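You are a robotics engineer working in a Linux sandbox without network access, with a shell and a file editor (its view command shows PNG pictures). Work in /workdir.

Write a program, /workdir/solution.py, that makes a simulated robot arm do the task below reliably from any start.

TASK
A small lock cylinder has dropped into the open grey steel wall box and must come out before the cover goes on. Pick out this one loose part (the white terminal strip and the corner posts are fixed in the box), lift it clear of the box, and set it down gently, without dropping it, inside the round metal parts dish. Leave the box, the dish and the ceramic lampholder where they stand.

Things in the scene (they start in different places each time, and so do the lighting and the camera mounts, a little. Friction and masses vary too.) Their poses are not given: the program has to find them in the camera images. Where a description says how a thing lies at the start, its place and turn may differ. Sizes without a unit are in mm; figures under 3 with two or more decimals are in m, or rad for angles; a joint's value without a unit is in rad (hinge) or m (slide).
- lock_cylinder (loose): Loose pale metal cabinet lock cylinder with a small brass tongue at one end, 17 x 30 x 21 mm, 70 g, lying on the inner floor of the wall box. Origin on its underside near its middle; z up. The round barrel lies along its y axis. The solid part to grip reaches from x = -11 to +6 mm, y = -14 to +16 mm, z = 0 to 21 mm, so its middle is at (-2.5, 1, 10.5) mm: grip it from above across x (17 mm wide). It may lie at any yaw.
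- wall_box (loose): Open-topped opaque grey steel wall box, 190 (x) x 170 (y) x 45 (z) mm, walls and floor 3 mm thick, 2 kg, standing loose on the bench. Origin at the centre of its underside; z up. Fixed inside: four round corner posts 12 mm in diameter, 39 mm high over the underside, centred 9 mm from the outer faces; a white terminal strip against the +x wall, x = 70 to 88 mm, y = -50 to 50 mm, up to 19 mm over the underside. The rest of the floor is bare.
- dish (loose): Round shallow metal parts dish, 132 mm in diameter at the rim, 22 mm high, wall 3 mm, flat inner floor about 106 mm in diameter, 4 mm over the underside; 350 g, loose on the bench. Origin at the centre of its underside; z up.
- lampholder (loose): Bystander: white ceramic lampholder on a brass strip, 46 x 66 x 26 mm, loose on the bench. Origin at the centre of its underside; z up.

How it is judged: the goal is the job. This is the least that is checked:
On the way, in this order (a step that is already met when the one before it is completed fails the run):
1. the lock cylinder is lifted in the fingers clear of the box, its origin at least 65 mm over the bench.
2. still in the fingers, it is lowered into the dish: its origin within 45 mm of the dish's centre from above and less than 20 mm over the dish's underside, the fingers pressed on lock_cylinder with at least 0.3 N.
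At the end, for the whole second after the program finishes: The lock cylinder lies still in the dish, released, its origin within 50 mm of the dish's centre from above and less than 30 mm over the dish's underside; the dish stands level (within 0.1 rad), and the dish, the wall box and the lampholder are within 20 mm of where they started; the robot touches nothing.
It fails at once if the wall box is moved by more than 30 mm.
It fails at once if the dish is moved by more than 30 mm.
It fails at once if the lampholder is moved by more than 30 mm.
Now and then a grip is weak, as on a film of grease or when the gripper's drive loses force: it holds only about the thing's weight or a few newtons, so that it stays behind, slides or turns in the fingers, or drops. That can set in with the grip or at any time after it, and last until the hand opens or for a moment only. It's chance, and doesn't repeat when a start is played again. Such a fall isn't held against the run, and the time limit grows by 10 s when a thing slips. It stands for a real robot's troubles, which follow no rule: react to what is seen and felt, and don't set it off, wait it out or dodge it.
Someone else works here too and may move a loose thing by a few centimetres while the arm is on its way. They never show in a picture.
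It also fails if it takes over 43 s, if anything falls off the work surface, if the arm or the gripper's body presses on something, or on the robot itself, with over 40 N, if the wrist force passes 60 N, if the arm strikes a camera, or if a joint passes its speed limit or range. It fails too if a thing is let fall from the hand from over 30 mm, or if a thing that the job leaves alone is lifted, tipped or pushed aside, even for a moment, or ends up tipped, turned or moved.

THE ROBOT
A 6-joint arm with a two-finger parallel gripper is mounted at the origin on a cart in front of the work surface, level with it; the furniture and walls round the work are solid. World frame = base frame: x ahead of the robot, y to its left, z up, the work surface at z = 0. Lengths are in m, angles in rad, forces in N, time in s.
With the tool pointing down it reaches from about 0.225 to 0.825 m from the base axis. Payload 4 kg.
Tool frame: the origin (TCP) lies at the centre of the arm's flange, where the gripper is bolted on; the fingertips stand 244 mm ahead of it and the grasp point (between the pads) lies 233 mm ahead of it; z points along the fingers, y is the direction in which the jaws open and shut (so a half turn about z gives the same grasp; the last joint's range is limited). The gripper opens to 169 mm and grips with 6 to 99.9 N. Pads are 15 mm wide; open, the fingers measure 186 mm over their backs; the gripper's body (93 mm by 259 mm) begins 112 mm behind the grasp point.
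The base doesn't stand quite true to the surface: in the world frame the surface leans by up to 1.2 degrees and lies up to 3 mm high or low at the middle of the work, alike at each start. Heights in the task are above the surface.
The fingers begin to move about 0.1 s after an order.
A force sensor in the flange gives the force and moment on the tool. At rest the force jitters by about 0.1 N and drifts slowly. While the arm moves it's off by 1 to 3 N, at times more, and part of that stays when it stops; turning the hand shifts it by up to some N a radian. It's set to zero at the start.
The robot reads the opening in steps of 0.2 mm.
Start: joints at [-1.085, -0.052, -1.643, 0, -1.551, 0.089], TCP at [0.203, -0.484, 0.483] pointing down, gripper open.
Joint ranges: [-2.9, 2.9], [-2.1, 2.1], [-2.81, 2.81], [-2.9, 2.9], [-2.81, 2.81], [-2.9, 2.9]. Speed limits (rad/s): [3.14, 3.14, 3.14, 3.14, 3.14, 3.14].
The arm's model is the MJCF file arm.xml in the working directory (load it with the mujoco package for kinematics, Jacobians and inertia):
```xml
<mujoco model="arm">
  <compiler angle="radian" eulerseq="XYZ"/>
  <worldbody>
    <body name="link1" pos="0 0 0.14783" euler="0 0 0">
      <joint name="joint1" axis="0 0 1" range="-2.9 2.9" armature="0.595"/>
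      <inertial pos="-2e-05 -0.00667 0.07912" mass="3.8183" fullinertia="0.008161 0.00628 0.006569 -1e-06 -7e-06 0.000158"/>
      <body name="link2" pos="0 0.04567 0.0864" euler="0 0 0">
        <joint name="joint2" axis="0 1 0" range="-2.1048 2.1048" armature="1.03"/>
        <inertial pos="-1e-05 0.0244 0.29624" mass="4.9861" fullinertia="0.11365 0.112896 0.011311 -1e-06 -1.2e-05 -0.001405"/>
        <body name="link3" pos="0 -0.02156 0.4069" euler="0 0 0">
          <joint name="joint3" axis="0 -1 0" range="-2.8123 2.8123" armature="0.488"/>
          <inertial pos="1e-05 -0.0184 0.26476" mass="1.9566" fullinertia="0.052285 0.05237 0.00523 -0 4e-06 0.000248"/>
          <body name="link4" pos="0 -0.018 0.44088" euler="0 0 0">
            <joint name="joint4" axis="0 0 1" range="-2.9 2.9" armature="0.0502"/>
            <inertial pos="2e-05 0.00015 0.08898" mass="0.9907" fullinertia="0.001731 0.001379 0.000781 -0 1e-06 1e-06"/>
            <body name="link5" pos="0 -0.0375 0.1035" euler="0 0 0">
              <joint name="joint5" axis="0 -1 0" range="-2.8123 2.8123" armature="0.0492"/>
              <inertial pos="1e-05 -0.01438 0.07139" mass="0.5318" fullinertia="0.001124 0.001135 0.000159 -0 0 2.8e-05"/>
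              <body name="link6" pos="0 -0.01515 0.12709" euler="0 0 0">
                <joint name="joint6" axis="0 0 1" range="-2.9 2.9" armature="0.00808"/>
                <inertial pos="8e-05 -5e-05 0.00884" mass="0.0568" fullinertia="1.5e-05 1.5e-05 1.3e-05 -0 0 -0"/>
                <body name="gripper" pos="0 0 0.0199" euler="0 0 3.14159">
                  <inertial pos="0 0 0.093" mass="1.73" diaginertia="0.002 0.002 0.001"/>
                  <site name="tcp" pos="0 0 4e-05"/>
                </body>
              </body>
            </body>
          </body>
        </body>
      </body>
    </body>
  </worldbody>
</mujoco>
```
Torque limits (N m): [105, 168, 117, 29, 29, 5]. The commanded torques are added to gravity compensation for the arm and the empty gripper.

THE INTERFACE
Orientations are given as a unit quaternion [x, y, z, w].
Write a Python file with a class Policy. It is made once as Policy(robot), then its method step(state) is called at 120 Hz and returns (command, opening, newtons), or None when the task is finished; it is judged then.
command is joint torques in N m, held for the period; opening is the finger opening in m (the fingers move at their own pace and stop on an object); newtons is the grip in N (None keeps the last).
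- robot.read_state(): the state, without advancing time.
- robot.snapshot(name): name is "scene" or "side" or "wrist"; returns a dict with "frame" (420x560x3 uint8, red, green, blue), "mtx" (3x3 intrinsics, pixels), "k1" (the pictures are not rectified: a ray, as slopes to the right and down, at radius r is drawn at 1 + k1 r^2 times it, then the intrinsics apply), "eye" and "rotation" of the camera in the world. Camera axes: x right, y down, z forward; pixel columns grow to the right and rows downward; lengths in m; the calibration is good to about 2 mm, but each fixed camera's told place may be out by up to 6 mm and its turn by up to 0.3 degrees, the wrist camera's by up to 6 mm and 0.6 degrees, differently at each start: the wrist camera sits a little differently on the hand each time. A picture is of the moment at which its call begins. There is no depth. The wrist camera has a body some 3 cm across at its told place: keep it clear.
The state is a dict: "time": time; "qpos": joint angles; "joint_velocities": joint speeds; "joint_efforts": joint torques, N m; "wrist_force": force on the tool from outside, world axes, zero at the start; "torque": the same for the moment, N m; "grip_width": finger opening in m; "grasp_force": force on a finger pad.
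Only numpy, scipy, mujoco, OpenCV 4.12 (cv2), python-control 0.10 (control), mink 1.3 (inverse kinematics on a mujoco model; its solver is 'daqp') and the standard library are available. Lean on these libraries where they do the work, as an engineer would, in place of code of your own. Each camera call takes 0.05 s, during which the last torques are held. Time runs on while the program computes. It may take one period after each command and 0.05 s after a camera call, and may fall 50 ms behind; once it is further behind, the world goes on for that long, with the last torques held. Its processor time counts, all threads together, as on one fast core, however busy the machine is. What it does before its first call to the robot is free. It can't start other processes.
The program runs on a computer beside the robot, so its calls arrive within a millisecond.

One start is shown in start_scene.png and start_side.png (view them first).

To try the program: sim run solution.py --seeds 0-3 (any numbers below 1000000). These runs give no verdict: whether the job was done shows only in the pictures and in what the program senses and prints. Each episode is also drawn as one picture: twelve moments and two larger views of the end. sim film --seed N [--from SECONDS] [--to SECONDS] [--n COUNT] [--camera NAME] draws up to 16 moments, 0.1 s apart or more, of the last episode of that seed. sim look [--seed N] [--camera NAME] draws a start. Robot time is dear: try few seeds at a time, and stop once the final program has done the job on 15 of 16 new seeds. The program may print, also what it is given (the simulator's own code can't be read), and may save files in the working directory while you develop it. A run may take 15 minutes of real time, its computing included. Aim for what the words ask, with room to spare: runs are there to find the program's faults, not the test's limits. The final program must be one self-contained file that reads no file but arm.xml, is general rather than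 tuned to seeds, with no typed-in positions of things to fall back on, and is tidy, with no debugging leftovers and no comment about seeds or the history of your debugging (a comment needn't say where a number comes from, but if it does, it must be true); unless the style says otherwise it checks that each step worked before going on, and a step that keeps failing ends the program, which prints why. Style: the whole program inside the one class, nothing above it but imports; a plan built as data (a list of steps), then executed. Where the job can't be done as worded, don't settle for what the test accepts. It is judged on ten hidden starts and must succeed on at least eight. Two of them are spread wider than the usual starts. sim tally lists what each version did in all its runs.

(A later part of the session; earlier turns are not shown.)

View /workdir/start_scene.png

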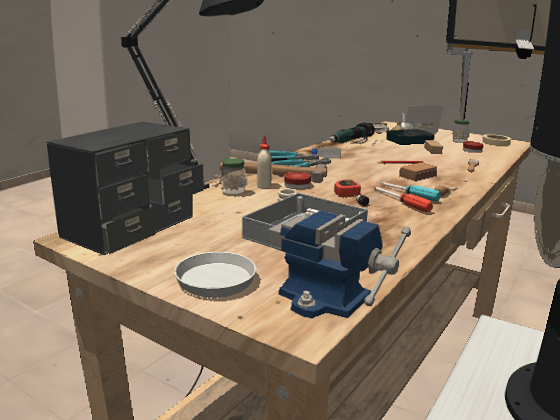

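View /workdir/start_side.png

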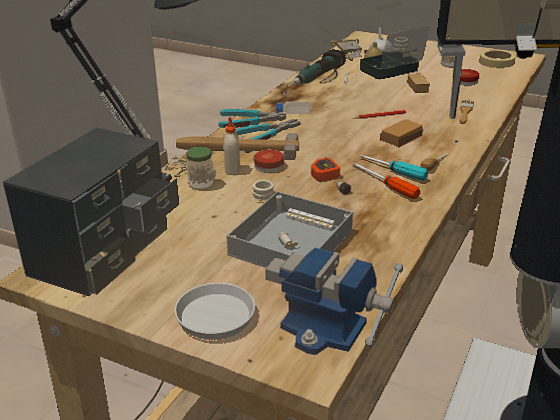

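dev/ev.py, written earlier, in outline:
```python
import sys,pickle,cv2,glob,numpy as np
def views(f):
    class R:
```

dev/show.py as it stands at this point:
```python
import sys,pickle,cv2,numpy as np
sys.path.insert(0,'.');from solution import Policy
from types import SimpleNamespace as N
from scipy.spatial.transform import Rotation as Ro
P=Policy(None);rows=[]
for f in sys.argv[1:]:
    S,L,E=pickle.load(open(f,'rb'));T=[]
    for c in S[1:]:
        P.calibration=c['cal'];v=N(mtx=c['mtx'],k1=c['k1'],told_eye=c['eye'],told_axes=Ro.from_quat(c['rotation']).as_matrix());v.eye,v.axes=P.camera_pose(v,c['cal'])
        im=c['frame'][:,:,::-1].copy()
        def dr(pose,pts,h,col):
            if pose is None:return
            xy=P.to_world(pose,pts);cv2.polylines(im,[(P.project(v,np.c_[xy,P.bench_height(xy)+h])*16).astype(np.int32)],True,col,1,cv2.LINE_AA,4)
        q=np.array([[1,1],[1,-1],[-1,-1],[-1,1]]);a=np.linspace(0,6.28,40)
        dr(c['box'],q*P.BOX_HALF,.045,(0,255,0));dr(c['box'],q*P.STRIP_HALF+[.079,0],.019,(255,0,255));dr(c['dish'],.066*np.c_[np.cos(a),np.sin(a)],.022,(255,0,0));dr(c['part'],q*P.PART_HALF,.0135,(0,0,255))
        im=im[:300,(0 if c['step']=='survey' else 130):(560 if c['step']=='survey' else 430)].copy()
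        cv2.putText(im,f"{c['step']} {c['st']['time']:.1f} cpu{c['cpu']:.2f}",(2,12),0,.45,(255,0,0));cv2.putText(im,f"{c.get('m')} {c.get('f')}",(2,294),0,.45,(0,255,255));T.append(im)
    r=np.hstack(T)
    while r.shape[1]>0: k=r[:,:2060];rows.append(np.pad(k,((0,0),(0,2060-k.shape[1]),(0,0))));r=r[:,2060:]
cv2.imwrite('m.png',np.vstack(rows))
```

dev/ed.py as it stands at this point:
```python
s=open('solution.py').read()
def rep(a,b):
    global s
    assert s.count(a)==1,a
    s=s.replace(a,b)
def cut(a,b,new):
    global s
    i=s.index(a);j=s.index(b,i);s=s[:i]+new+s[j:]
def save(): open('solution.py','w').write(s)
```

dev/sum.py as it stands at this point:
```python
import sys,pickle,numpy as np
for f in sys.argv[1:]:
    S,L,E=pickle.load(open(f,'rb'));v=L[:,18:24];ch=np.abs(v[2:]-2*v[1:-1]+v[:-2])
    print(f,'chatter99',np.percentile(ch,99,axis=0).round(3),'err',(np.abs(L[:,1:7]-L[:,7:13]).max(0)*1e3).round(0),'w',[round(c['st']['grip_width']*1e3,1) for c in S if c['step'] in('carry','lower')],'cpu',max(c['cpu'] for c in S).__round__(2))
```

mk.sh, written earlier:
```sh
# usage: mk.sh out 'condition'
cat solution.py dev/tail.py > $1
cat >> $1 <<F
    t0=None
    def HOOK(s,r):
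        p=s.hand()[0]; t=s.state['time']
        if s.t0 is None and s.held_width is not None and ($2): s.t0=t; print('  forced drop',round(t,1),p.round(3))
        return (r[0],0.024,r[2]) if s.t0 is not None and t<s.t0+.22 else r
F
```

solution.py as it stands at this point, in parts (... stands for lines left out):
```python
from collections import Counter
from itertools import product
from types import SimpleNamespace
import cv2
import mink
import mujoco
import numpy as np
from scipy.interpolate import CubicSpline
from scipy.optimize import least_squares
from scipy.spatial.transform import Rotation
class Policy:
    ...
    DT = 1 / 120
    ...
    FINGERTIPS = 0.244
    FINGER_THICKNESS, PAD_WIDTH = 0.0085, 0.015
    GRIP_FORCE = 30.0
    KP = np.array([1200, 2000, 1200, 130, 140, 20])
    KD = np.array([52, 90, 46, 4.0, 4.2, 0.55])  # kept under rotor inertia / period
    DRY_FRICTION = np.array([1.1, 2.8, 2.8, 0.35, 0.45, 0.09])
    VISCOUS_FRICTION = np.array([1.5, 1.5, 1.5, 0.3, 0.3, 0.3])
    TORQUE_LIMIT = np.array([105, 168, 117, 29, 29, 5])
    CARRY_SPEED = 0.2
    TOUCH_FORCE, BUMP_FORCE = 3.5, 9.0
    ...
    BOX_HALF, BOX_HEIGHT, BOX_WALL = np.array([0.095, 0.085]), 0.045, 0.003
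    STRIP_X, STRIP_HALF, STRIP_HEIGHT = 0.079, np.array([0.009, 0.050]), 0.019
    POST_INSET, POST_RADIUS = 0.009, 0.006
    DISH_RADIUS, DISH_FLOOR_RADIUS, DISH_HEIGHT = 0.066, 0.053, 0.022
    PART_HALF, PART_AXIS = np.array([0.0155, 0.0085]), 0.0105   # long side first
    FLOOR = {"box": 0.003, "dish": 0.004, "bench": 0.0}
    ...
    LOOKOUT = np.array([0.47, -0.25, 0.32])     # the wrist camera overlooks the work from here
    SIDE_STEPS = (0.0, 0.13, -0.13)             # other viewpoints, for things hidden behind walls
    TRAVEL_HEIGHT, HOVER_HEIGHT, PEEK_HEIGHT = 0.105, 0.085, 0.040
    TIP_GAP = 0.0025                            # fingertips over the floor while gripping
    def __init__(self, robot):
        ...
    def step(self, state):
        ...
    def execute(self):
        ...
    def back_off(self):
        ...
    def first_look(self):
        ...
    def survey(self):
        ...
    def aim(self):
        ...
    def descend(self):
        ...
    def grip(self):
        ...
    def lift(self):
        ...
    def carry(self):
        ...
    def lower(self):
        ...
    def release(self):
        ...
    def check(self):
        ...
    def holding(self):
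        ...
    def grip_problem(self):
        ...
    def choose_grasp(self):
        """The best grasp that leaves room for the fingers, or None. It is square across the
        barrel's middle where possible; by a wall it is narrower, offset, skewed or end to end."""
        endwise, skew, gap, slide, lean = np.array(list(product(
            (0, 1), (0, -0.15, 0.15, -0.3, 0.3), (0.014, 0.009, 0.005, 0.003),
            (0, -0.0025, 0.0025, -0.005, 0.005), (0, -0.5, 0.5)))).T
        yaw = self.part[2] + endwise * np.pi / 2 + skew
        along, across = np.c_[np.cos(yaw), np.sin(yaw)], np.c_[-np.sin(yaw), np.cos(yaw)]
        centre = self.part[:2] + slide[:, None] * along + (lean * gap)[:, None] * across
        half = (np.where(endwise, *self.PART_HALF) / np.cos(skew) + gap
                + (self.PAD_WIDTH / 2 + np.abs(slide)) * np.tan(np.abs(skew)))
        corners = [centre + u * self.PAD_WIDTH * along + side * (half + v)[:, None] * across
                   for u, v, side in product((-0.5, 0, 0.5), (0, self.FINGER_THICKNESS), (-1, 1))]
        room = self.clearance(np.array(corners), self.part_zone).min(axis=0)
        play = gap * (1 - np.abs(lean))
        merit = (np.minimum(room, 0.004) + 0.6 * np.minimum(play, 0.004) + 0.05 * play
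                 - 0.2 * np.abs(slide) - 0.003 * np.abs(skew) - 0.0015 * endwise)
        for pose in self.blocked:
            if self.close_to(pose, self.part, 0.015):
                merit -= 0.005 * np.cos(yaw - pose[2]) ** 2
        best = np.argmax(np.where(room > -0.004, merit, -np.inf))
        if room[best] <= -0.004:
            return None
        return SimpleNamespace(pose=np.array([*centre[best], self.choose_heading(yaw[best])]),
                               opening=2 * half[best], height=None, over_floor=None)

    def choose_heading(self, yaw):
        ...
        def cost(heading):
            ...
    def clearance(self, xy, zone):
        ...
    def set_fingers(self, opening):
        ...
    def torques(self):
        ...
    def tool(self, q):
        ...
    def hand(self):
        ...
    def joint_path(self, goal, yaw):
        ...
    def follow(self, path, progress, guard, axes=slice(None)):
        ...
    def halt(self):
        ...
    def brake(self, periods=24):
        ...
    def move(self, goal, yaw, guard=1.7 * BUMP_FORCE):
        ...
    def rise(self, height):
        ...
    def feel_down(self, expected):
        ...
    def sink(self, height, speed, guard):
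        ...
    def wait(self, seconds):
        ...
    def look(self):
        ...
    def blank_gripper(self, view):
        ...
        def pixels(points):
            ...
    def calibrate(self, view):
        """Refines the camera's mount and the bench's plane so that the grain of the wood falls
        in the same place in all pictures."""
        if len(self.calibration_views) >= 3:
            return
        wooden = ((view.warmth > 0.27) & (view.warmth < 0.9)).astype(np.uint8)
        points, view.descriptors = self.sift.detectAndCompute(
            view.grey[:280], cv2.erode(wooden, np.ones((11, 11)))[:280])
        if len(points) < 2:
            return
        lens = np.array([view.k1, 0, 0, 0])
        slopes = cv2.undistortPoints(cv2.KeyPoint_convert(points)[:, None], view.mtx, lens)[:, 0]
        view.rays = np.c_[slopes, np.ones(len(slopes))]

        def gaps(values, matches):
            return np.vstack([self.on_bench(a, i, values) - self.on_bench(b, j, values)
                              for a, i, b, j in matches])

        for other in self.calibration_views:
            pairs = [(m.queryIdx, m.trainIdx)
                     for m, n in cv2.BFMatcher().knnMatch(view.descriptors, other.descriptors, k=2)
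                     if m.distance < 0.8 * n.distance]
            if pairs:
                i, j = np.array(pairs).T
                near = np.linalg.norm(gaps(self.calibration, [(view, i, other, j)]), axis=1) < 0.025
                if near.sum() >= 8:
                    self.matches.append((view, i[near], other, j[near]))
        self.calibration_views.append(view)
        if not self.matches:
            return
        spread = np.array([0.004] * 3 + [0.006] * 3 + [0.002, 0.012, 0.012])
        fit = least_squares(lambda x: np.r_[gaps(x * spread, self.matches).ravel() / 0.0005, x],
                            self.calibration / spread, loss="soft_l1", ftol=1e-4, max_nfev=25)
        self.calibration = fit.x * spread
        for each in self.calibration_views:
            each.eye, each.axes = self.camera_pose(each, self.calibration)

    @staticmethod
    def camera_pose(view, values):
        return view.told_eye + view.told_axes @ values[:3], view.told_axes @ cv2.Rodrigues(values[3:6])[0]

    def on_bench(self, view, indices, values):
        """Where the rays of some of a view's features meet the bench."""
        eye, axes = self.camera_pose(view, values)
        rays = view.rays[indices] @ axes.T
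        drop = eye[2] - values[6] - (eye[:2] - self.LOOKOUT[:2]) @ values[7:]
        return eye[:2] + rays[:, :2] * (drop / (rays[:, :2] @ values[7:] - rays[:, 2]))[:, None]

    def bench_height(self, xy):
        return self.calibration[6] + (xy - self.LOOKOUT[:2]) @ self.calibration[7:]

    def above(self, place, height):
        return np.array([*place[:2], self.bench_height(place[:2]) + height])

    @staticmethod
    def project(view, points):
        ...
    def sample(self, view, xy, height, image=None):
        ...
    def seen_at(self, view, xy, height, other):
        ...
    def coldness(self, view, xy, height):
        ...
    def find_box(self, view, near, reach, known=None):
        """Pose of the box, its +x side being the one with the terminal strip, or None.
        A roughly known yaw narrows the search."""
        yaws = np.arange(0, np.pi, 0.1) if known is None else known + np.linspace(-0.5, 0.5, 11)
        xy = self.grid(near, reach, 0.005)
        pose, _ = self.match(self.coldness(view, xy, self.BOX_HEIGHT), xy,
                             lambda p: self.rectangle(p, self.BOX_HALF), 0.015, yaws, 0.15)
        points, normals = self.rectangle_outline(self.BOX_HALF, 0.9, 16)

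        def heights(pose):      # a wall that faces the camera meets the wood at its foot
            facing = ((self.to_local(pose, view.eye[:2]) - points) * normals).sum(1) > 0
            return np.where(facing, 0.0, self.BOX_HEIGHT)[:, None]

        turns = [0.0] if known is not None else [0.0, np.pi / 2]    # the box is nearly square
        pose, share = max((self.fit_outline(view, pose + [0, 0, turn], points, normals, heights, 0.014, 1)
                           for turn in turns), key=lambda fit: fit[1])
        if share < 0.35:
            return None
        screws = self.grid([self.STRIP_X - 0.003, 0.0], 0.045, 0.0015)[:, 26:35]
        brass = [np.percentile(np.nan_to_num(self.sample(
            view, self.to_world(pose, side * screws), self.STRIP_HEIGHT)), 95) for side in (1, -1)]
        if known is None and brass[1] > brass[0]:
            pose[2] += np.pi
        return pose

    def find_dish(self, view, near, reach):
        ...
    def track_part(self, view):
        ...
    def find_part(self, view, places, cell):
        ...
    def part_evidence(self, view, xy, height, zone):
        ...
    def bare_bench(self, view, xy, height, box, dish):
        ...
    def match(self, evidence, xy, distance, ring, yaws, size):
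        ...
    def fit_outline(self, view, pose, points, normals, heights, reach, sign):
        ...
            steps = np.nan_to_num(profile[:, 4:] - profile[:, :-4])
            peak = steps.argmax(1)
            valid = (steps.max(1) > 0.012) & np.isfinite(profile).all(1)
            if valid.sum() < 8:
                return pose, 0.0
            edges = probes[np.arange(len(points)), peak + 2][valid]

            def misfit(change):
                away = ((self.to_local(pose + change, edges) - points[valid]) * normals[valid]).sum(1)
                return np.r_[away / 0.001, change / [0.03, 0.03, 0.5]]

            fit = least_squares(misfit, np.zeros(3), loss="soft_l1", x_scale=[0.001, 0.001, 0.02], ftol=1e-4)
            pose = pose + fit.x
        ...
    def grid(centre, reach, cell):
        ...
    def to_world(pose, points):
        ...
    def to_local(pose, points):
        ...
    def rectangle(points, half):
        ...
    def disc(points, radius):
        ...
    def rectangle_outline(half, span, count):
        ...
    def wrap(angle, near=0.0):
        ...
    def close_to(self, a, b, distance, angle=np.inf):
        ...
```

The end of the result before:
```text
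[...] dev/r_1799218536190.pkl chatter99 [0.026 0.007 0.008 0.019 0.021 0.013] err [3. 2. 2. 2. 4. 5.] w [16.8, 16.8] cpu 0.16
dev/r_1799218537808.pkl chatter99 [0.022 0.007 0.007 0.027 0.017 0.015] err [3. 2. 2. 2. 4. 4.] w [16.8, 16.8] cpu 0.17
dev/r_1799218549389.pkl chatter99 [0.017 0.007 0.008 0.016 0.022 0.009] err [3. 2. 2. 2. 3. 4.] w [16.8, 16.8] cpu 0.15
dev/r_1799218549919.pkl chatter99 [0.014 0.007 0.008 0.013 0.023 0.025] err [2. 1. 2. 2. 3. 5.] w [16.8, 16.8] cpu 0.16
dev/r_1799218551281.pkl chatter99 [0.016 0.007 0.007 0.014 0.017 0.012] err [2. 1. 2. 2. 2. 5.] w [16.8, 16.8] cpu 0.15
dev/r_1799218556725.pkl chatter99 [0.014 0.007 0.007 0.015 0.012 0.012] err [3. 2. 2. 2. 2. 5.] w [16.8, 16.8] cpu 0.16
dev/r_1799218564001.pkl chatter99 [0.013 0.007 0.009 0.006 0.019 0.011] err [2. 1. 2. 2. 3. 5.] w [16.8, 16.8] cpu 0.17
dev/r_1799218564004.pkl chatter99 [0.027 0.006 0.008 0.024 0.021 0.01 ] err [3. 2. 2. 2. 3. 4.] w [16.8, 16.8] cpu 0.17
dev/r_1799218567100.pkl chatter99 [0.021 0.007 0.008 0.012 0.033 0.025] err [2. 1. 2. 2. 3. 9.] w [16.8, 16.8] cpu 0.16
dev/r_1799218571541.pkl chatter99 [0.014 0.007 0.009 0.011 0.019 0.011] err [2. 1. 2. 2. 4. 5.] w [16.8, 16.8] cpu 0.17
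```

```bash
cd /workdir; cat > dev/c.py <<'E'
import sys;sys.path.insert(0,'dev')
from ev import *
T=[]
for f in ('dev/r_1799218536190.pkl','dev/r_1799218537808.pkl'):
    for P,v,c in views(f):
        if c['step']=='survey':
            m=P.match;fo=P.fit_outline
            def mm(e,*a): r=m(e,*a);print('match',r);T.append(cv2.resize(((e+1)*127).astype(np.uint8),(500,500)));return r
            def ff(*a): r=fo(*a);print('fit',r);return r
            P.match=mm;P.fit_outline=ff;print(P.wood,P.find_box(v,v.eye[:2],.36));break
cv2.imwrite('m2.png',np.hstack(T))
E
python dev/c.py; python dev/show.py dev/r_1799218556725.pkl dev/r_1799218537808.pkl
```

View /workdir/m.png

View /workdir/m2.png

```text
match (array([ 0.5644736 , -0.10847809,  2.9       ]), 1.8689371347427368)
fit (array([ 0.56464019, -0.10806951,  2.89448945]), np.float64(0.015625))
fit (array([ 0.5652099 , -0.10434642,  4.48572449]), np.float64(0.0625))
0.30775934 None
match (array([ 0.57426771, -0.11670472,  1.9       ]), 1.8553606271743774)
fit (array([ 0.57320049, -0.11633422,  1.92518079]), np.float64(0.03125))
fit (array([ 0.57674599, -0.11896172,  3.48013918]), np.float64(0.15625))
0.34795615 None
```

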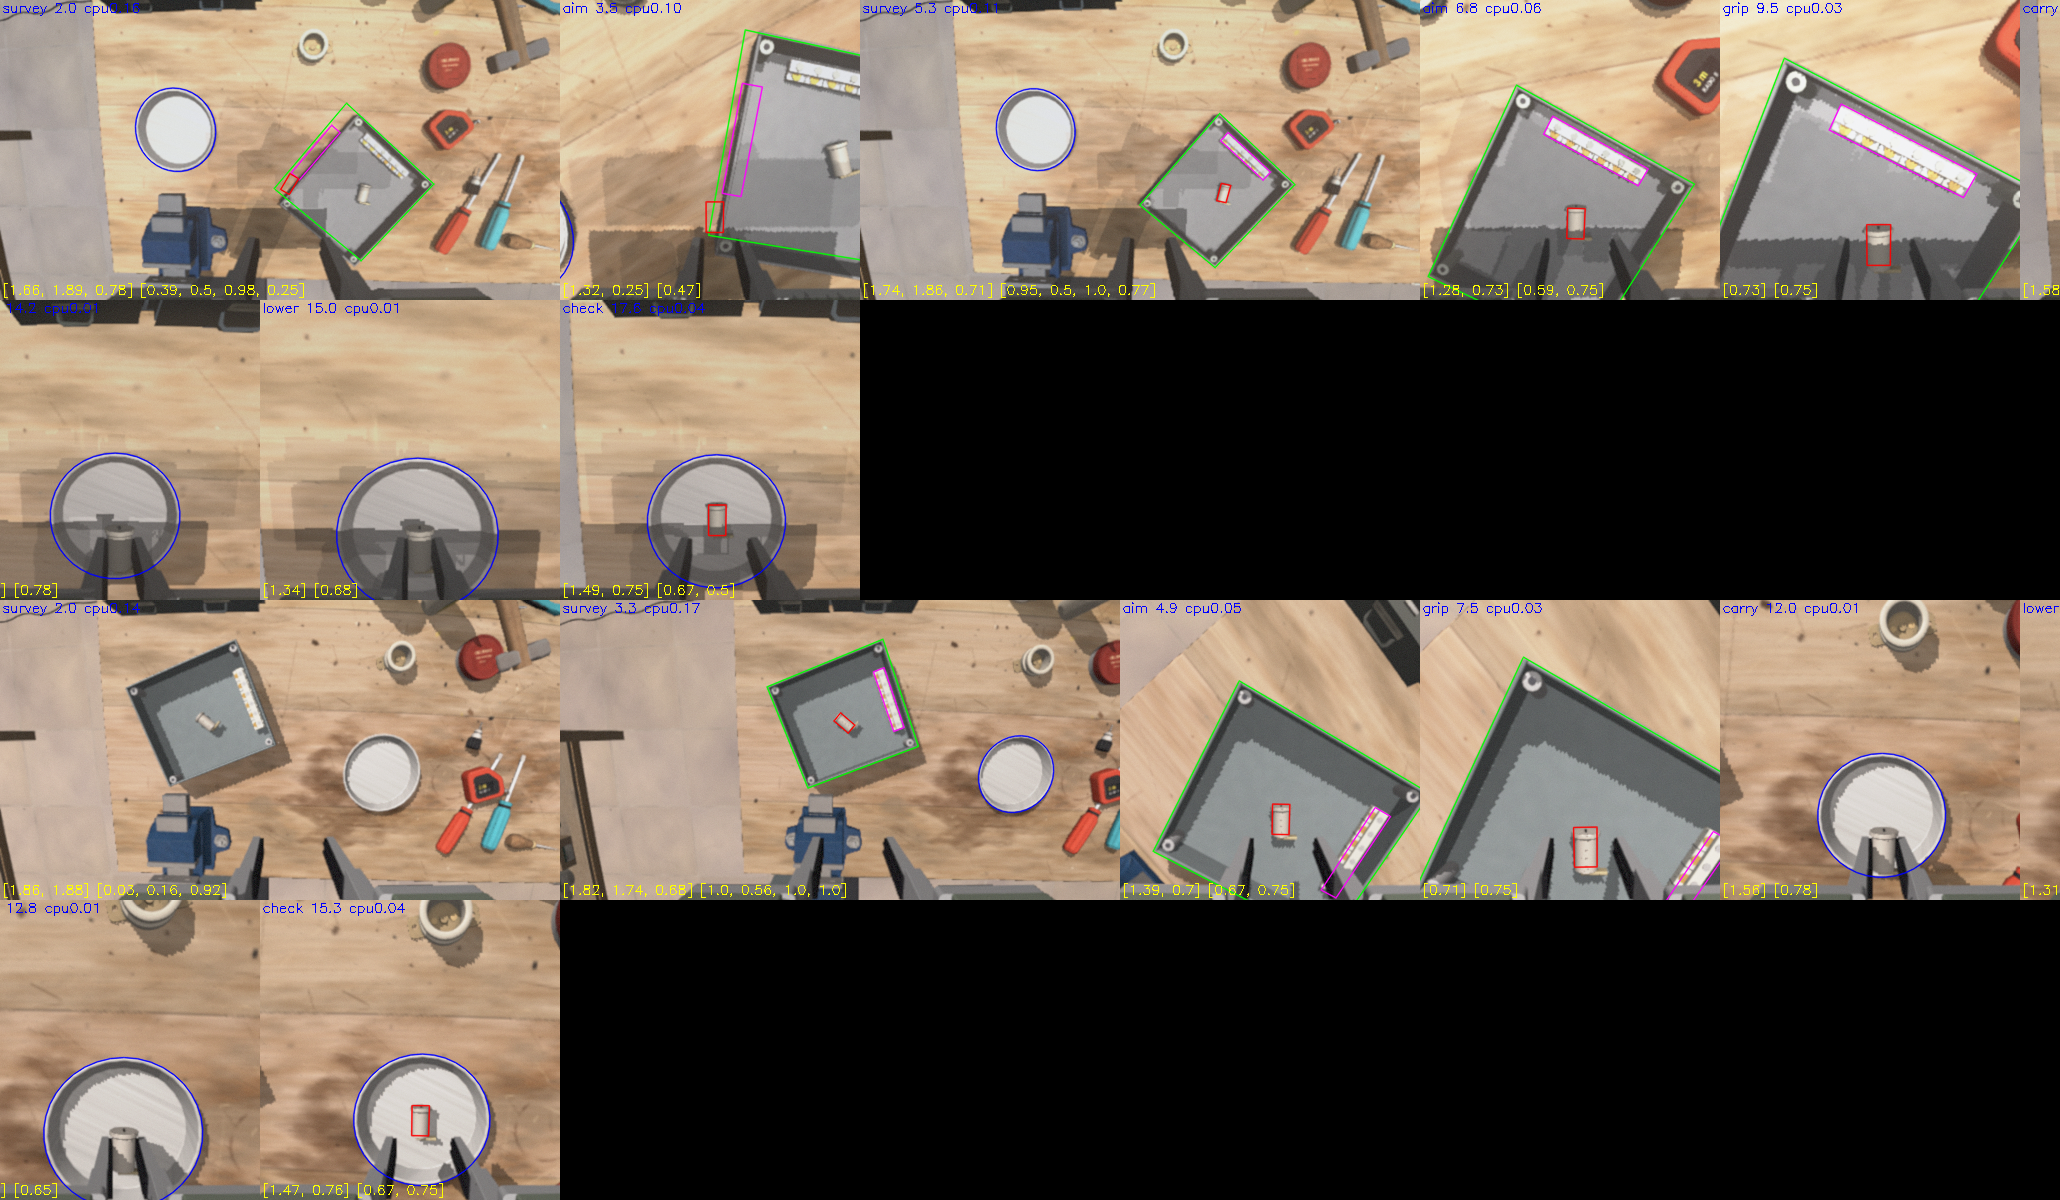

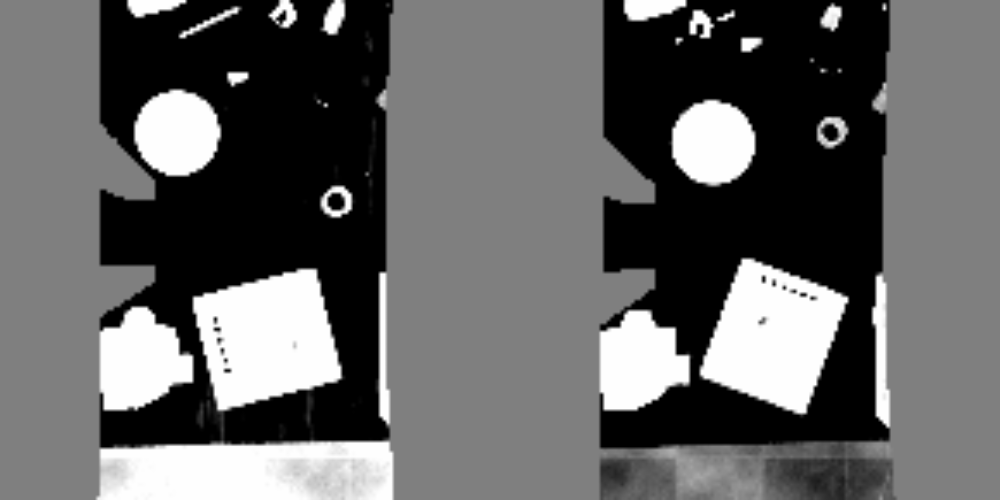

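```bash
cd /workdir; cat > dev/c.py <<'E'
import sys;sys.path.insert(0,'dev')
from ev import *
import solution
np.set_printoptions(precision=1,suppress=True,linewidth=220)
ls=solution.least_squares
def l2(*a,**k): r=ls(*a,**k);print(r.nfev,r.status,r.x*1e3,r.fun[:-3:3]);return r
solution.least_squares=l2
for f in ('dev/r_1799218536190.pkl','dev/r_1799218537808.pkl','dev/r_1799218556725.pkl'):
    k=0
    for P,v,c in views(f):
        print(c['step'],c['cal']*1e3)
        if c['step']=='survey' and not k: k=1;P.find_box(v,v.eye[:2],.36)
        if c['step']=='aim':break
E
python dev/c.py
```

```text
first look [0. 0. 0. 0. 0. 0. 0. 0. 0.]
survey [-4.3  3.4 13.9  2.1  0.4  1.8  0.9  7.3 -8.9]
4 2 [ 0.2  0.5 -4.7] [-2.6 -2.7 -2.9 -2.  -2.2 -2.3 -2.8 -2.6 -2.5 -2.3 -3.2 -2.8 -2.9 -2.  -2.2 -2.3 -2.9 -2.7 -2.6 -2.4 -2.2 -3.1]
2 2 [-0.  -0.1 -0.8] [-2.4 -3.  -2.5 -2.  -2.5 -2.1 -2.6 -3.1 -2.5 -2.5 -2.5 -2.4 -2.5 -2.5 -2.5 -2.5 -3.  -3.  -2.5 -2.4 -2.4 -2.4]
2 2 [ 0.1 -0.  -7.1] [-11.5 -11.7 -11.9 -12.1 -12.3 -12.5   7.4   7.7   7.9   7.1   7.4 -11.5 -11.7 -12.  -12.2 -12.4   2.5   7.8   8.    7.3   7.5   7.7]
7 2 [ 0.6  4.2 22.1] [ 0.4  7.7  7.   6.2  5.4  4.7 -8.5  7.   6.3  5.5  4.7  4. ]
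survey [ -4.   -0.6   2.7   3.7   3.    3.5   0.6   7.2 -12.1]
aim [ -4.   -0.6   2.7   3.7   3.    3.5   0.6   7.2 -12.1]
first look [0. 0. 0. 0. 0. 0. 0. 0. 0.]
survey [ -1.1   3.9  12.8   0.8 -13.   -1.4   0.8  11.2  -8.2]
5 2 [-1.   0.3 15.9] [-1.9 -2.4 -3.9 -3.4 -4.9 -4.4 -3.8 -3.4 -2.9 -1.5 -2.  -2.4 -2.9 -3.4 -4.  -4.5 -3.8 -3.4 -2.9 -2.5 -2.  -1.6]
6 2 [-0.1  0.   9.2] [-2.3 -3.  -3.2 -3.9 -4.1 -3.9 -3.  -2.3 -2.6 -2.4 -3.2 -2.6 -2.8 -3.5 -3.7 -3.9 -3.7 -3.  -2.8 -3.1 -1.9 -2.2]
2 2 [-0.2 -0.5  0.7] [-10.4 -11.3 -12.3 -12.3 -12.3 -12.3   3.6   4.6   5.6   7.6   8.6 -11.7 -11.7 -11.7 -11.7 -11.7   5.5   6.4   7.4   8.4   9.4   1.3]
5 2 [ 2.6 -1.8  8.6] [-2.3  5.1  7.9 -0.   1.5  2.7  3.4  3.1  2.8  3.6  2.5 -7.2  8.6  8.8  8.5  8.2 -2.6]
survey [ -2.5  -2.6  -3.1   3.6  -7.8  -2.5  -0.4   9.6 -12.5]
aim [ -2.5  -2.6  -3.1   3.6  -7.8  -2.5  -0.4   9.6 -12.5]
first look [0. 0. 0. 0. 0. 0. 0. 0. 0.]
survey [ 0.2  0.7 11.4  1.4 -4.7 -1.3  1.   5.5 -8.9]
7 2 [-3.6 -2.8 30.1] [-2.2 -3.3 -3.3 -4.3 -3.3 -3.3 -3.4 -3.4  0.1  0.  -1.  -1.1 -1.2 -2.3 -1.4 -1.4 -1.4 -1.4]
4 2 [-0.1  0.   4.5] [-2.4 -2.8 -3.1 -3.7 -3.4 -3.  -3.7 -3.8 -0.2 -0.1 -0.4 -1.3 -1.1 -2.1 -1.3 -0.9 -2.1 -1.7]
10 2 [10.9  1.3 36.9] [ -1.4  -1.3  -0.2  -0.1  -0.9  -4.3   0.4   1.2   0.9   1.6 -22.6 -22.2 -21.1 -19.9   4.2 -11.3  15.3  15. ]
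5 2 [0.9 0.9 7.9] [-0.8 -0.1  0.2  0.9  0.7  1.4  0.9  1.1  0.9  0.6  0.8  3.3  4.7  2.7  5.9  2.4]
aim [ 1.4 -4.7  1.1  0.9 -3.4  0.1  0.4  6.3 -8.4]
```

```bash
cd /workdir; python - <<'E'
import sys;sys.path.insert(0,'dev')
from ed import *
cut("        def gaps(values","        for other in",'''        def gaps(values, matches):      # as angles, or shrinking the whole scene would pay
            parts = []
            for a, i, b, j in matches:
                (here, range_a), (there, range_b) = self.on_bench(a, i, values), self.on_bench(b, j, values)
                parts.append((here - there) / np.hypot(range_a, range_b)[:, None])
            return np.vstack(parts)

''')
rep("axis=1) < 0.025","axis=1) < 0.035")
cut("        fit = least_squares(lambda x","        for each in",'''
        def misfit(x, keep):
            return np.r_[gaps(x * spread, self.matches)[keep].ravel() / 0.001, x]

        rough = least_squares(misfit, np.zeros(9), args=(slice(None),), loss="soft_l1", ftol=1e-3).x
        inliers = np.linalg.norm(gaps(rough * spread, self.matches), axis=1) < 0.002
        self.calibration = least_squares(misfit, rough, args=(inliers,), ftol=1e-4).x * spread
''')
cut("    def on_bench","    def bench_height",'''    def on_bench(self, view, indices, values):
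        """Where the rays of some of a view's features meet the bench, and at what depth."""
        eye, axes = self.camera_pose(view, values)
        rays = view.rays[indices] @ axes.T
        drop = eye[2] - values[6] - (eye[:2] - self.LOOKOUT[:2]) @ values[7:]
        depth = drop / (rays[:, :2] @ values[7:] - rays[:, 2])
        return eye[:2] + rays[:, :2] * depth[:, None], depth

''')
rep("[0.004] * 3 + [0.006] * 3 + [0.002,","[0.003] * 3 + [0.005] * 3 + [0.0015,")
cut("            def misfit(change)","    # ------",'''            def misfit(change):         # x, y, yaw and a slight change of scale
                away = self.to_local(pose + change[:3], edges) - points[valid] * (1 + change[3])
                return np.r_[(away * normals[valid]).sum(1) / 0.001, change / [0.03, 0.03, 0.5, 0.003]]

            fit = least_squares(misfit, np.zeros(4), loss="soft_l1", x_scale=[0.004, 0.004, 0.05, 0.01],
                                bounds=([-0.02, -0.02, -0.5, -0.025], [0.02, 0.02, 0.5, 0.025]), ftol=1e-4)
            pose = pose + fit.x[:3]
        return pose, np.sum(np.abs(fit.fun[:-4]) < 2) / len(points)

''')
rep('''        if share < 0.35:
            return None
        screws''','''        if share < (0.6 if known is None else 0.35):
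            return None
        screws''')
save()
E
cat > dev/c.py <<'E'
import sys,time;sys.path.insert(0,'dev')
from ev import *
np.set_printoptions(precision=1,suppress=True,linewidth=220)
for f in sorted(glob.glob('dev/r_*')+glob.glob('dev/old/r_*')):
    cal=np.zeros(9);o=[];k=0
    for P,v,c in views(f):
        if c['step'] not in('first look','survey','aim') or len(P.calibration_views)>=3: break
        P.calibration=cal;t=time.time();P.calibrate(v);t=time.time()-t;cal=P.calibration
        if c['step']=='first look':continue
        o+=[cal[[0,1,2,6,7,8]]*1e3,round(t,2)]
        if not k:
            k=1;sh=[];fo=P.fit_outline
            def ff(*a): r=fo(*a);sh.append(round(float(r[1]),2));return r
            P.fit_outline=ff;P.wood=np.nanmedian(P.sample(v,P.grid(v.eye[:2],.2,.004),0.));P.box=P.find_box(v,v.eye[:2],.36);P.dish=P.find_dish(v,v.eye[:2],.36);ok=P.box is not None and P.find_part(v,[(P.box,.11,'box')],.0015);o+=[sh,ok]
    print(f[-9:-4],*o)
E
python dev/c.py
```

```text
24530 [  0.8  -1.6   0.8   0.3   8.4 -11.5] 0.07 [0.89, 0.5, 1.0, 0.83] True [  2.3  -2.3  -0.1   0.1   8.5 -10.8] 0.05
18770 [ -0.6  -2.1   0.7   0.3   8.3 -12.3] 0.07 [0.94, 0.5, 1.0, 0.75] True [ -1.8  -4.6  -2.4  -0.3   9.  -10.7] 0.06
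19220 [-0.8  2.7 -1.4 -0.5  7.2 -8.3] 0.05 [0.97, 0.14, 1.0, 1.0] True [-0.8  4.  -1.4 -0.6  9.5 -8.4] 0.06
19294 [ -2.8  -1.    0.1   0.1  10.7 -11. ] 0.06 [1.0, 0.45, 1.0, 0.75] True [ -4.   -1.    0.7   0.2   9.2 -11.5] 0.07
54740 [-1.1 -1.8  1.2  0.4 10.4 -6.2] 0.05 [0.95, 0.22, 1.0, 0.73] True [ -1.9   0.5   1.4   0.3  10.7 -11.2] 0.06
71485 [-1.  -1.6  0.4  0.2  6.9 -8.8] 0.06 [0.91, 0.19, 1.0, 1.0] True [ -0.6  -0.9   0.3   0.1   8.3 -10.2] 0.07
76549 [ -3.    1.7  -1.   -0.3   4.8 -10. ] 0.05 [1.0, 0.25, 1.0, 0.96] True [ -1.9   1.3  -4.3  -1.1   6.  -10.9] 0.05
94919 [  1.9  -2.1   0.3   0.2   6.5 -10.1] 0.05 [1.0, 0.19, 1.0, 0.94] True [  0.8  -1.1  -0.    0.1   8.6 -12.2] 0.05
84692 [-1.1 -1.8  1.2  0.4 10.4 -6.2] 0.05 [0.95, 0.22, 1.0, 0.73] True [ -2.2   0.2   1.5   0.3  10.5 -10.7] 0.06
08045 [-3.  -2.5  1.5  0.5  7.3 -9.1] 0.05 [1.0, 0.23, 1.0, 0.96] True [ -3.7  -1.    2.6   0.7   7.6 -11.2] 0.06
15733 [-1.  -1.6  0.4  0.2  6.9 -8.8] 0.06 [0.91, 0.19, 1.0, 1.0] True [ -0.6  -0.9   0.3   0.1   8.3 -10.2] 0.07
40495 [  1.9  -2.1   0.3   0.2   6.5 -10.1] 0.05 [1.0, 0.19, 1.0, 0.94] True [  0.8  -1.1  -0.    0.1   8.6 -12.2] 0.05
34862 [-0.6 -0.9  1.4  0.4  6.4 -9.7] 0.05 [1.0, 0.25, 1.0, 0.75] True [-1.5 -0.1  2.7  0.7  7.3 -9.2] 0.06
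35120 [ -0.    0.4   0.2   0.   10.5 -12.7] 0.06 [0.98, 0.25, 0.98, 0.98] True [  1.3  -2.1  -4.   -0.8   9.8 -12.8] 0.06
36190 [-3.  -2.5  1.5  0.5  7.3 -9.1] 0.05 [1.0, 0.23, 1.0, 0.96] True [ -3.7  -1.    2.6   0.7   7.6 -11.2] 0.06
37808 [-1.  -2.6 -0.2  0.1  9.4 -9.2] 0.07 [1.0, 0.3, 1.0, 0.77] True [ -2.3  -3.   -3.1  -0.6   9.4 -12. ] 0.08
49389 [-1.8 -2.3  1.3  0.5 10.1 -9.1] 0.06 [1.0, 0.28, 1.0, 0.73] True [ -3.1  -2.7  -0.    0.2  10.8 -10.8] 0.07
49919 [ -2.6  -3.1   1.    0.4   5.2 -10.6] 0.06 [1.0, 0.31, 1.0, 0.81] True [ -4.2  -1.8   1.5   0.5   8.  -10.7] 0.07
51281 [  3.   -0.3   0.9   0.2   9.1 -10.9] 0.06 [1.0, 0.33, 0.9, 0.77] True [  2.8   1.5   2.2   0.5  11.  -11.9] 0.05
56725 [  0.7  -3.2   1.5   0.5   7.9 -10.7] 0.06 [0.86, 0.53, 1.0, 0.79] True [ 1.6 -4.5  1.2  0.5  7.4 -8.1] 0.06
64001 [  0.2  -4.2   1.2   0.5  11.1 -10.9] 0.06 [1.0, 0.2, 1.0, 0.92] True [-1.3 -4.7  1.7  0.7  9.6 -9.9] 0.07
64004 [  1.    0.2  -0.3  -0.1   6.1 -11.3] 0.06 [1.0, 0.28, 1.0, 0.83] True [  0.1   1.4   2.6   0.6   6.3 -10.4] 0.05
67100 [  2.5  -0.8   1.    0.3  11.8 -10. ] 0.06 [1.0, 0.23, 1.0, 0.75] True [ 1.1 -3.1 -0.7 -0.   8.8 -9.6] 0.06
71541 [ -2.   -0.    1.    0.3   8.1 -10.2] 0.06 [0.98, 0.25, 1.0, 0.9] True [ -1.9   0.3   1.    0.2   9.3 -10.5] 0.08
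```

```bash
cd /workdir; mv dev/r_* dev/old
sh dev/mk.sh d2.py "s.cur=='carry' and np.linalg.norm(p[:2]-s.dish[:2])<.135"
sh dev/mk.sh d3.py "s.cur=='carry' and np.linalg.norm(p[:2]-s.dish[:2])<.06"
cat solution.py dev/tail.py | sed 's/- 0.0015 \* endwise/+ 0.003 * endwise/' > d1.py
(sim run d1.py --seeds 21; sim run d2.py --seeds 7; sim run d3.py --seeds 22,23)| grep -v -e drawn -e printed;  python dev/show.py dev/r_*; python dev/sum.py dev/r_*
```

View /workdir/m.png

```text
seed 21: ran (15.96 s, 0.17 s of it while the program computed)
  peaks (forces smoothed over 0.04 s; joint_speed as a share of its limit): {'wrist_N': 4.23, 'joint_speed': 0.27}
     feel descend 6.1 -1.2
     feel lower 13.5 -1.6
    14.6 s: done, the lock cylinder lies in the dish.
      dev/r_1799218678669.pkl box [ 0.591 -0.091  5.33 ] dish [ 0.439 -0.423] grasp [ 0.573 -0.106  0.588] cal [ -2.1   1.5   1.7  -1.   -5.   -1.6   0.3   8.6 -11.8] [134, 9]
1 run
seed 7: ran (24.37 s, 0.39 s of it while the program computed)
  peaks (forces smoothed over 0.04 s; joint_speed as a share of its limit): {'wrist_N': 4.09, 'joint_speed': 0.55}
     feel descend 6.0 -1.3
      forced drop 9.3 [ 0.562 -0.207  0.105]
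    9.9 s: carry failed: the cylinder slipped out of the fingers
     feel descend 16.3 -1.5
     feel lower 21.9 -1.1
    23.0 s: done, the lock cylinder lies in the dish.
      dev/r_1799218701994.pkl box [ 0.488 -0.356  2.455] dish [ 0.617 -0.085] grasp [ 0.544 -0.181 -1.48 ] cal [ -0.9  -0.3   1.2   5.   -2.2   2.1   0.3   6.7 -10.2] [100, 70, 71]
1 run
seed 22: ran (23.52 s, 0.35 s of it while the program computed)
  peaks (forces smoothed over 0.04 s; joint_speed as a share of its limit): {'wrist_N': 3.89, 'joint_speed': 0.55}
     feel descend 6.0 -0.9
      forced drop 9.2 [ 0.602 -0.145  0.105]
    9.8 s: carry failed: the cylinder slipped out of the fingers
     feel descend 15.8 -0.6
     feel lower 21.0 -1.6
    22.2 s: done, the lock cylinder lies in the dish.
      dev/r_1799218729383.pkl box [ 0.475 -0.26   0.354] dish [ 0.65  -0.109] grasp [ 0.626 -0.137  0.907] cal [ -1.5  -1.7  -2.6  -3.3  -2.9   5.   -0.5  10.1 -12.6] [95, 65, 46]
seed 23: ran (24.28 s, 0.4 s of it while the program computed)
  peaks (forces smoothed over 0.04 s; joint_speed as a share of its limit): {'wrist_N': 3.97, 'joint_speed': 0.41}
     feel descend 6.1 -1.9
      forced drop 9.7 [ 0.562 -0.383  0.108]
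    10.3 s: carry failed: the cylinder slipped out of the fingers
     feel descend 16.8 -2.0
     feel lower 21.8 -1.8
    22.9 s: done, the lock cylinder lies in the dish.
      dev/r_1799218728160.pkl box [ 0.588 -0.169  3.807] dish [ 0.556 -0.44 ] grasp [ 0.519 -0.432 -0.452] cal [ -1.8  -2.6   2.2   4.7  -2.6  -4.2   0.7   9.5 -10.6] [103, 35]
2 run
dev/r_1799218678669.pkl chatter99 [0.026 0.007 0.007 0.03  0.014 0.011] err [3. 2. 2. 2. 3. 4.] w [29.8, 29.8] cpu 0.17
dev/r_1799218701994.pkl chatter99 [0.019 0.007 0.008 0.016 0.034 0.026] err [3. 2. 2. 2. 5. 6.] w [20.5, 20.5] cpu 0.25
dev/r_1799218728160.pkl chatter99 [0.018 0.007 0.009 0.016 0.024 0.027] err [2. 3. 2. 2. 4. 6.] w [17.0, 17.0] cpu 0.24
dev/r_1799218729383.pkl chatter99 [0.012 0.006 0.007 0.009 0.018 0.025] err [3. 2. 2. 2. 5. 5.] w [31.7, 31.7] cpu 0.24
```

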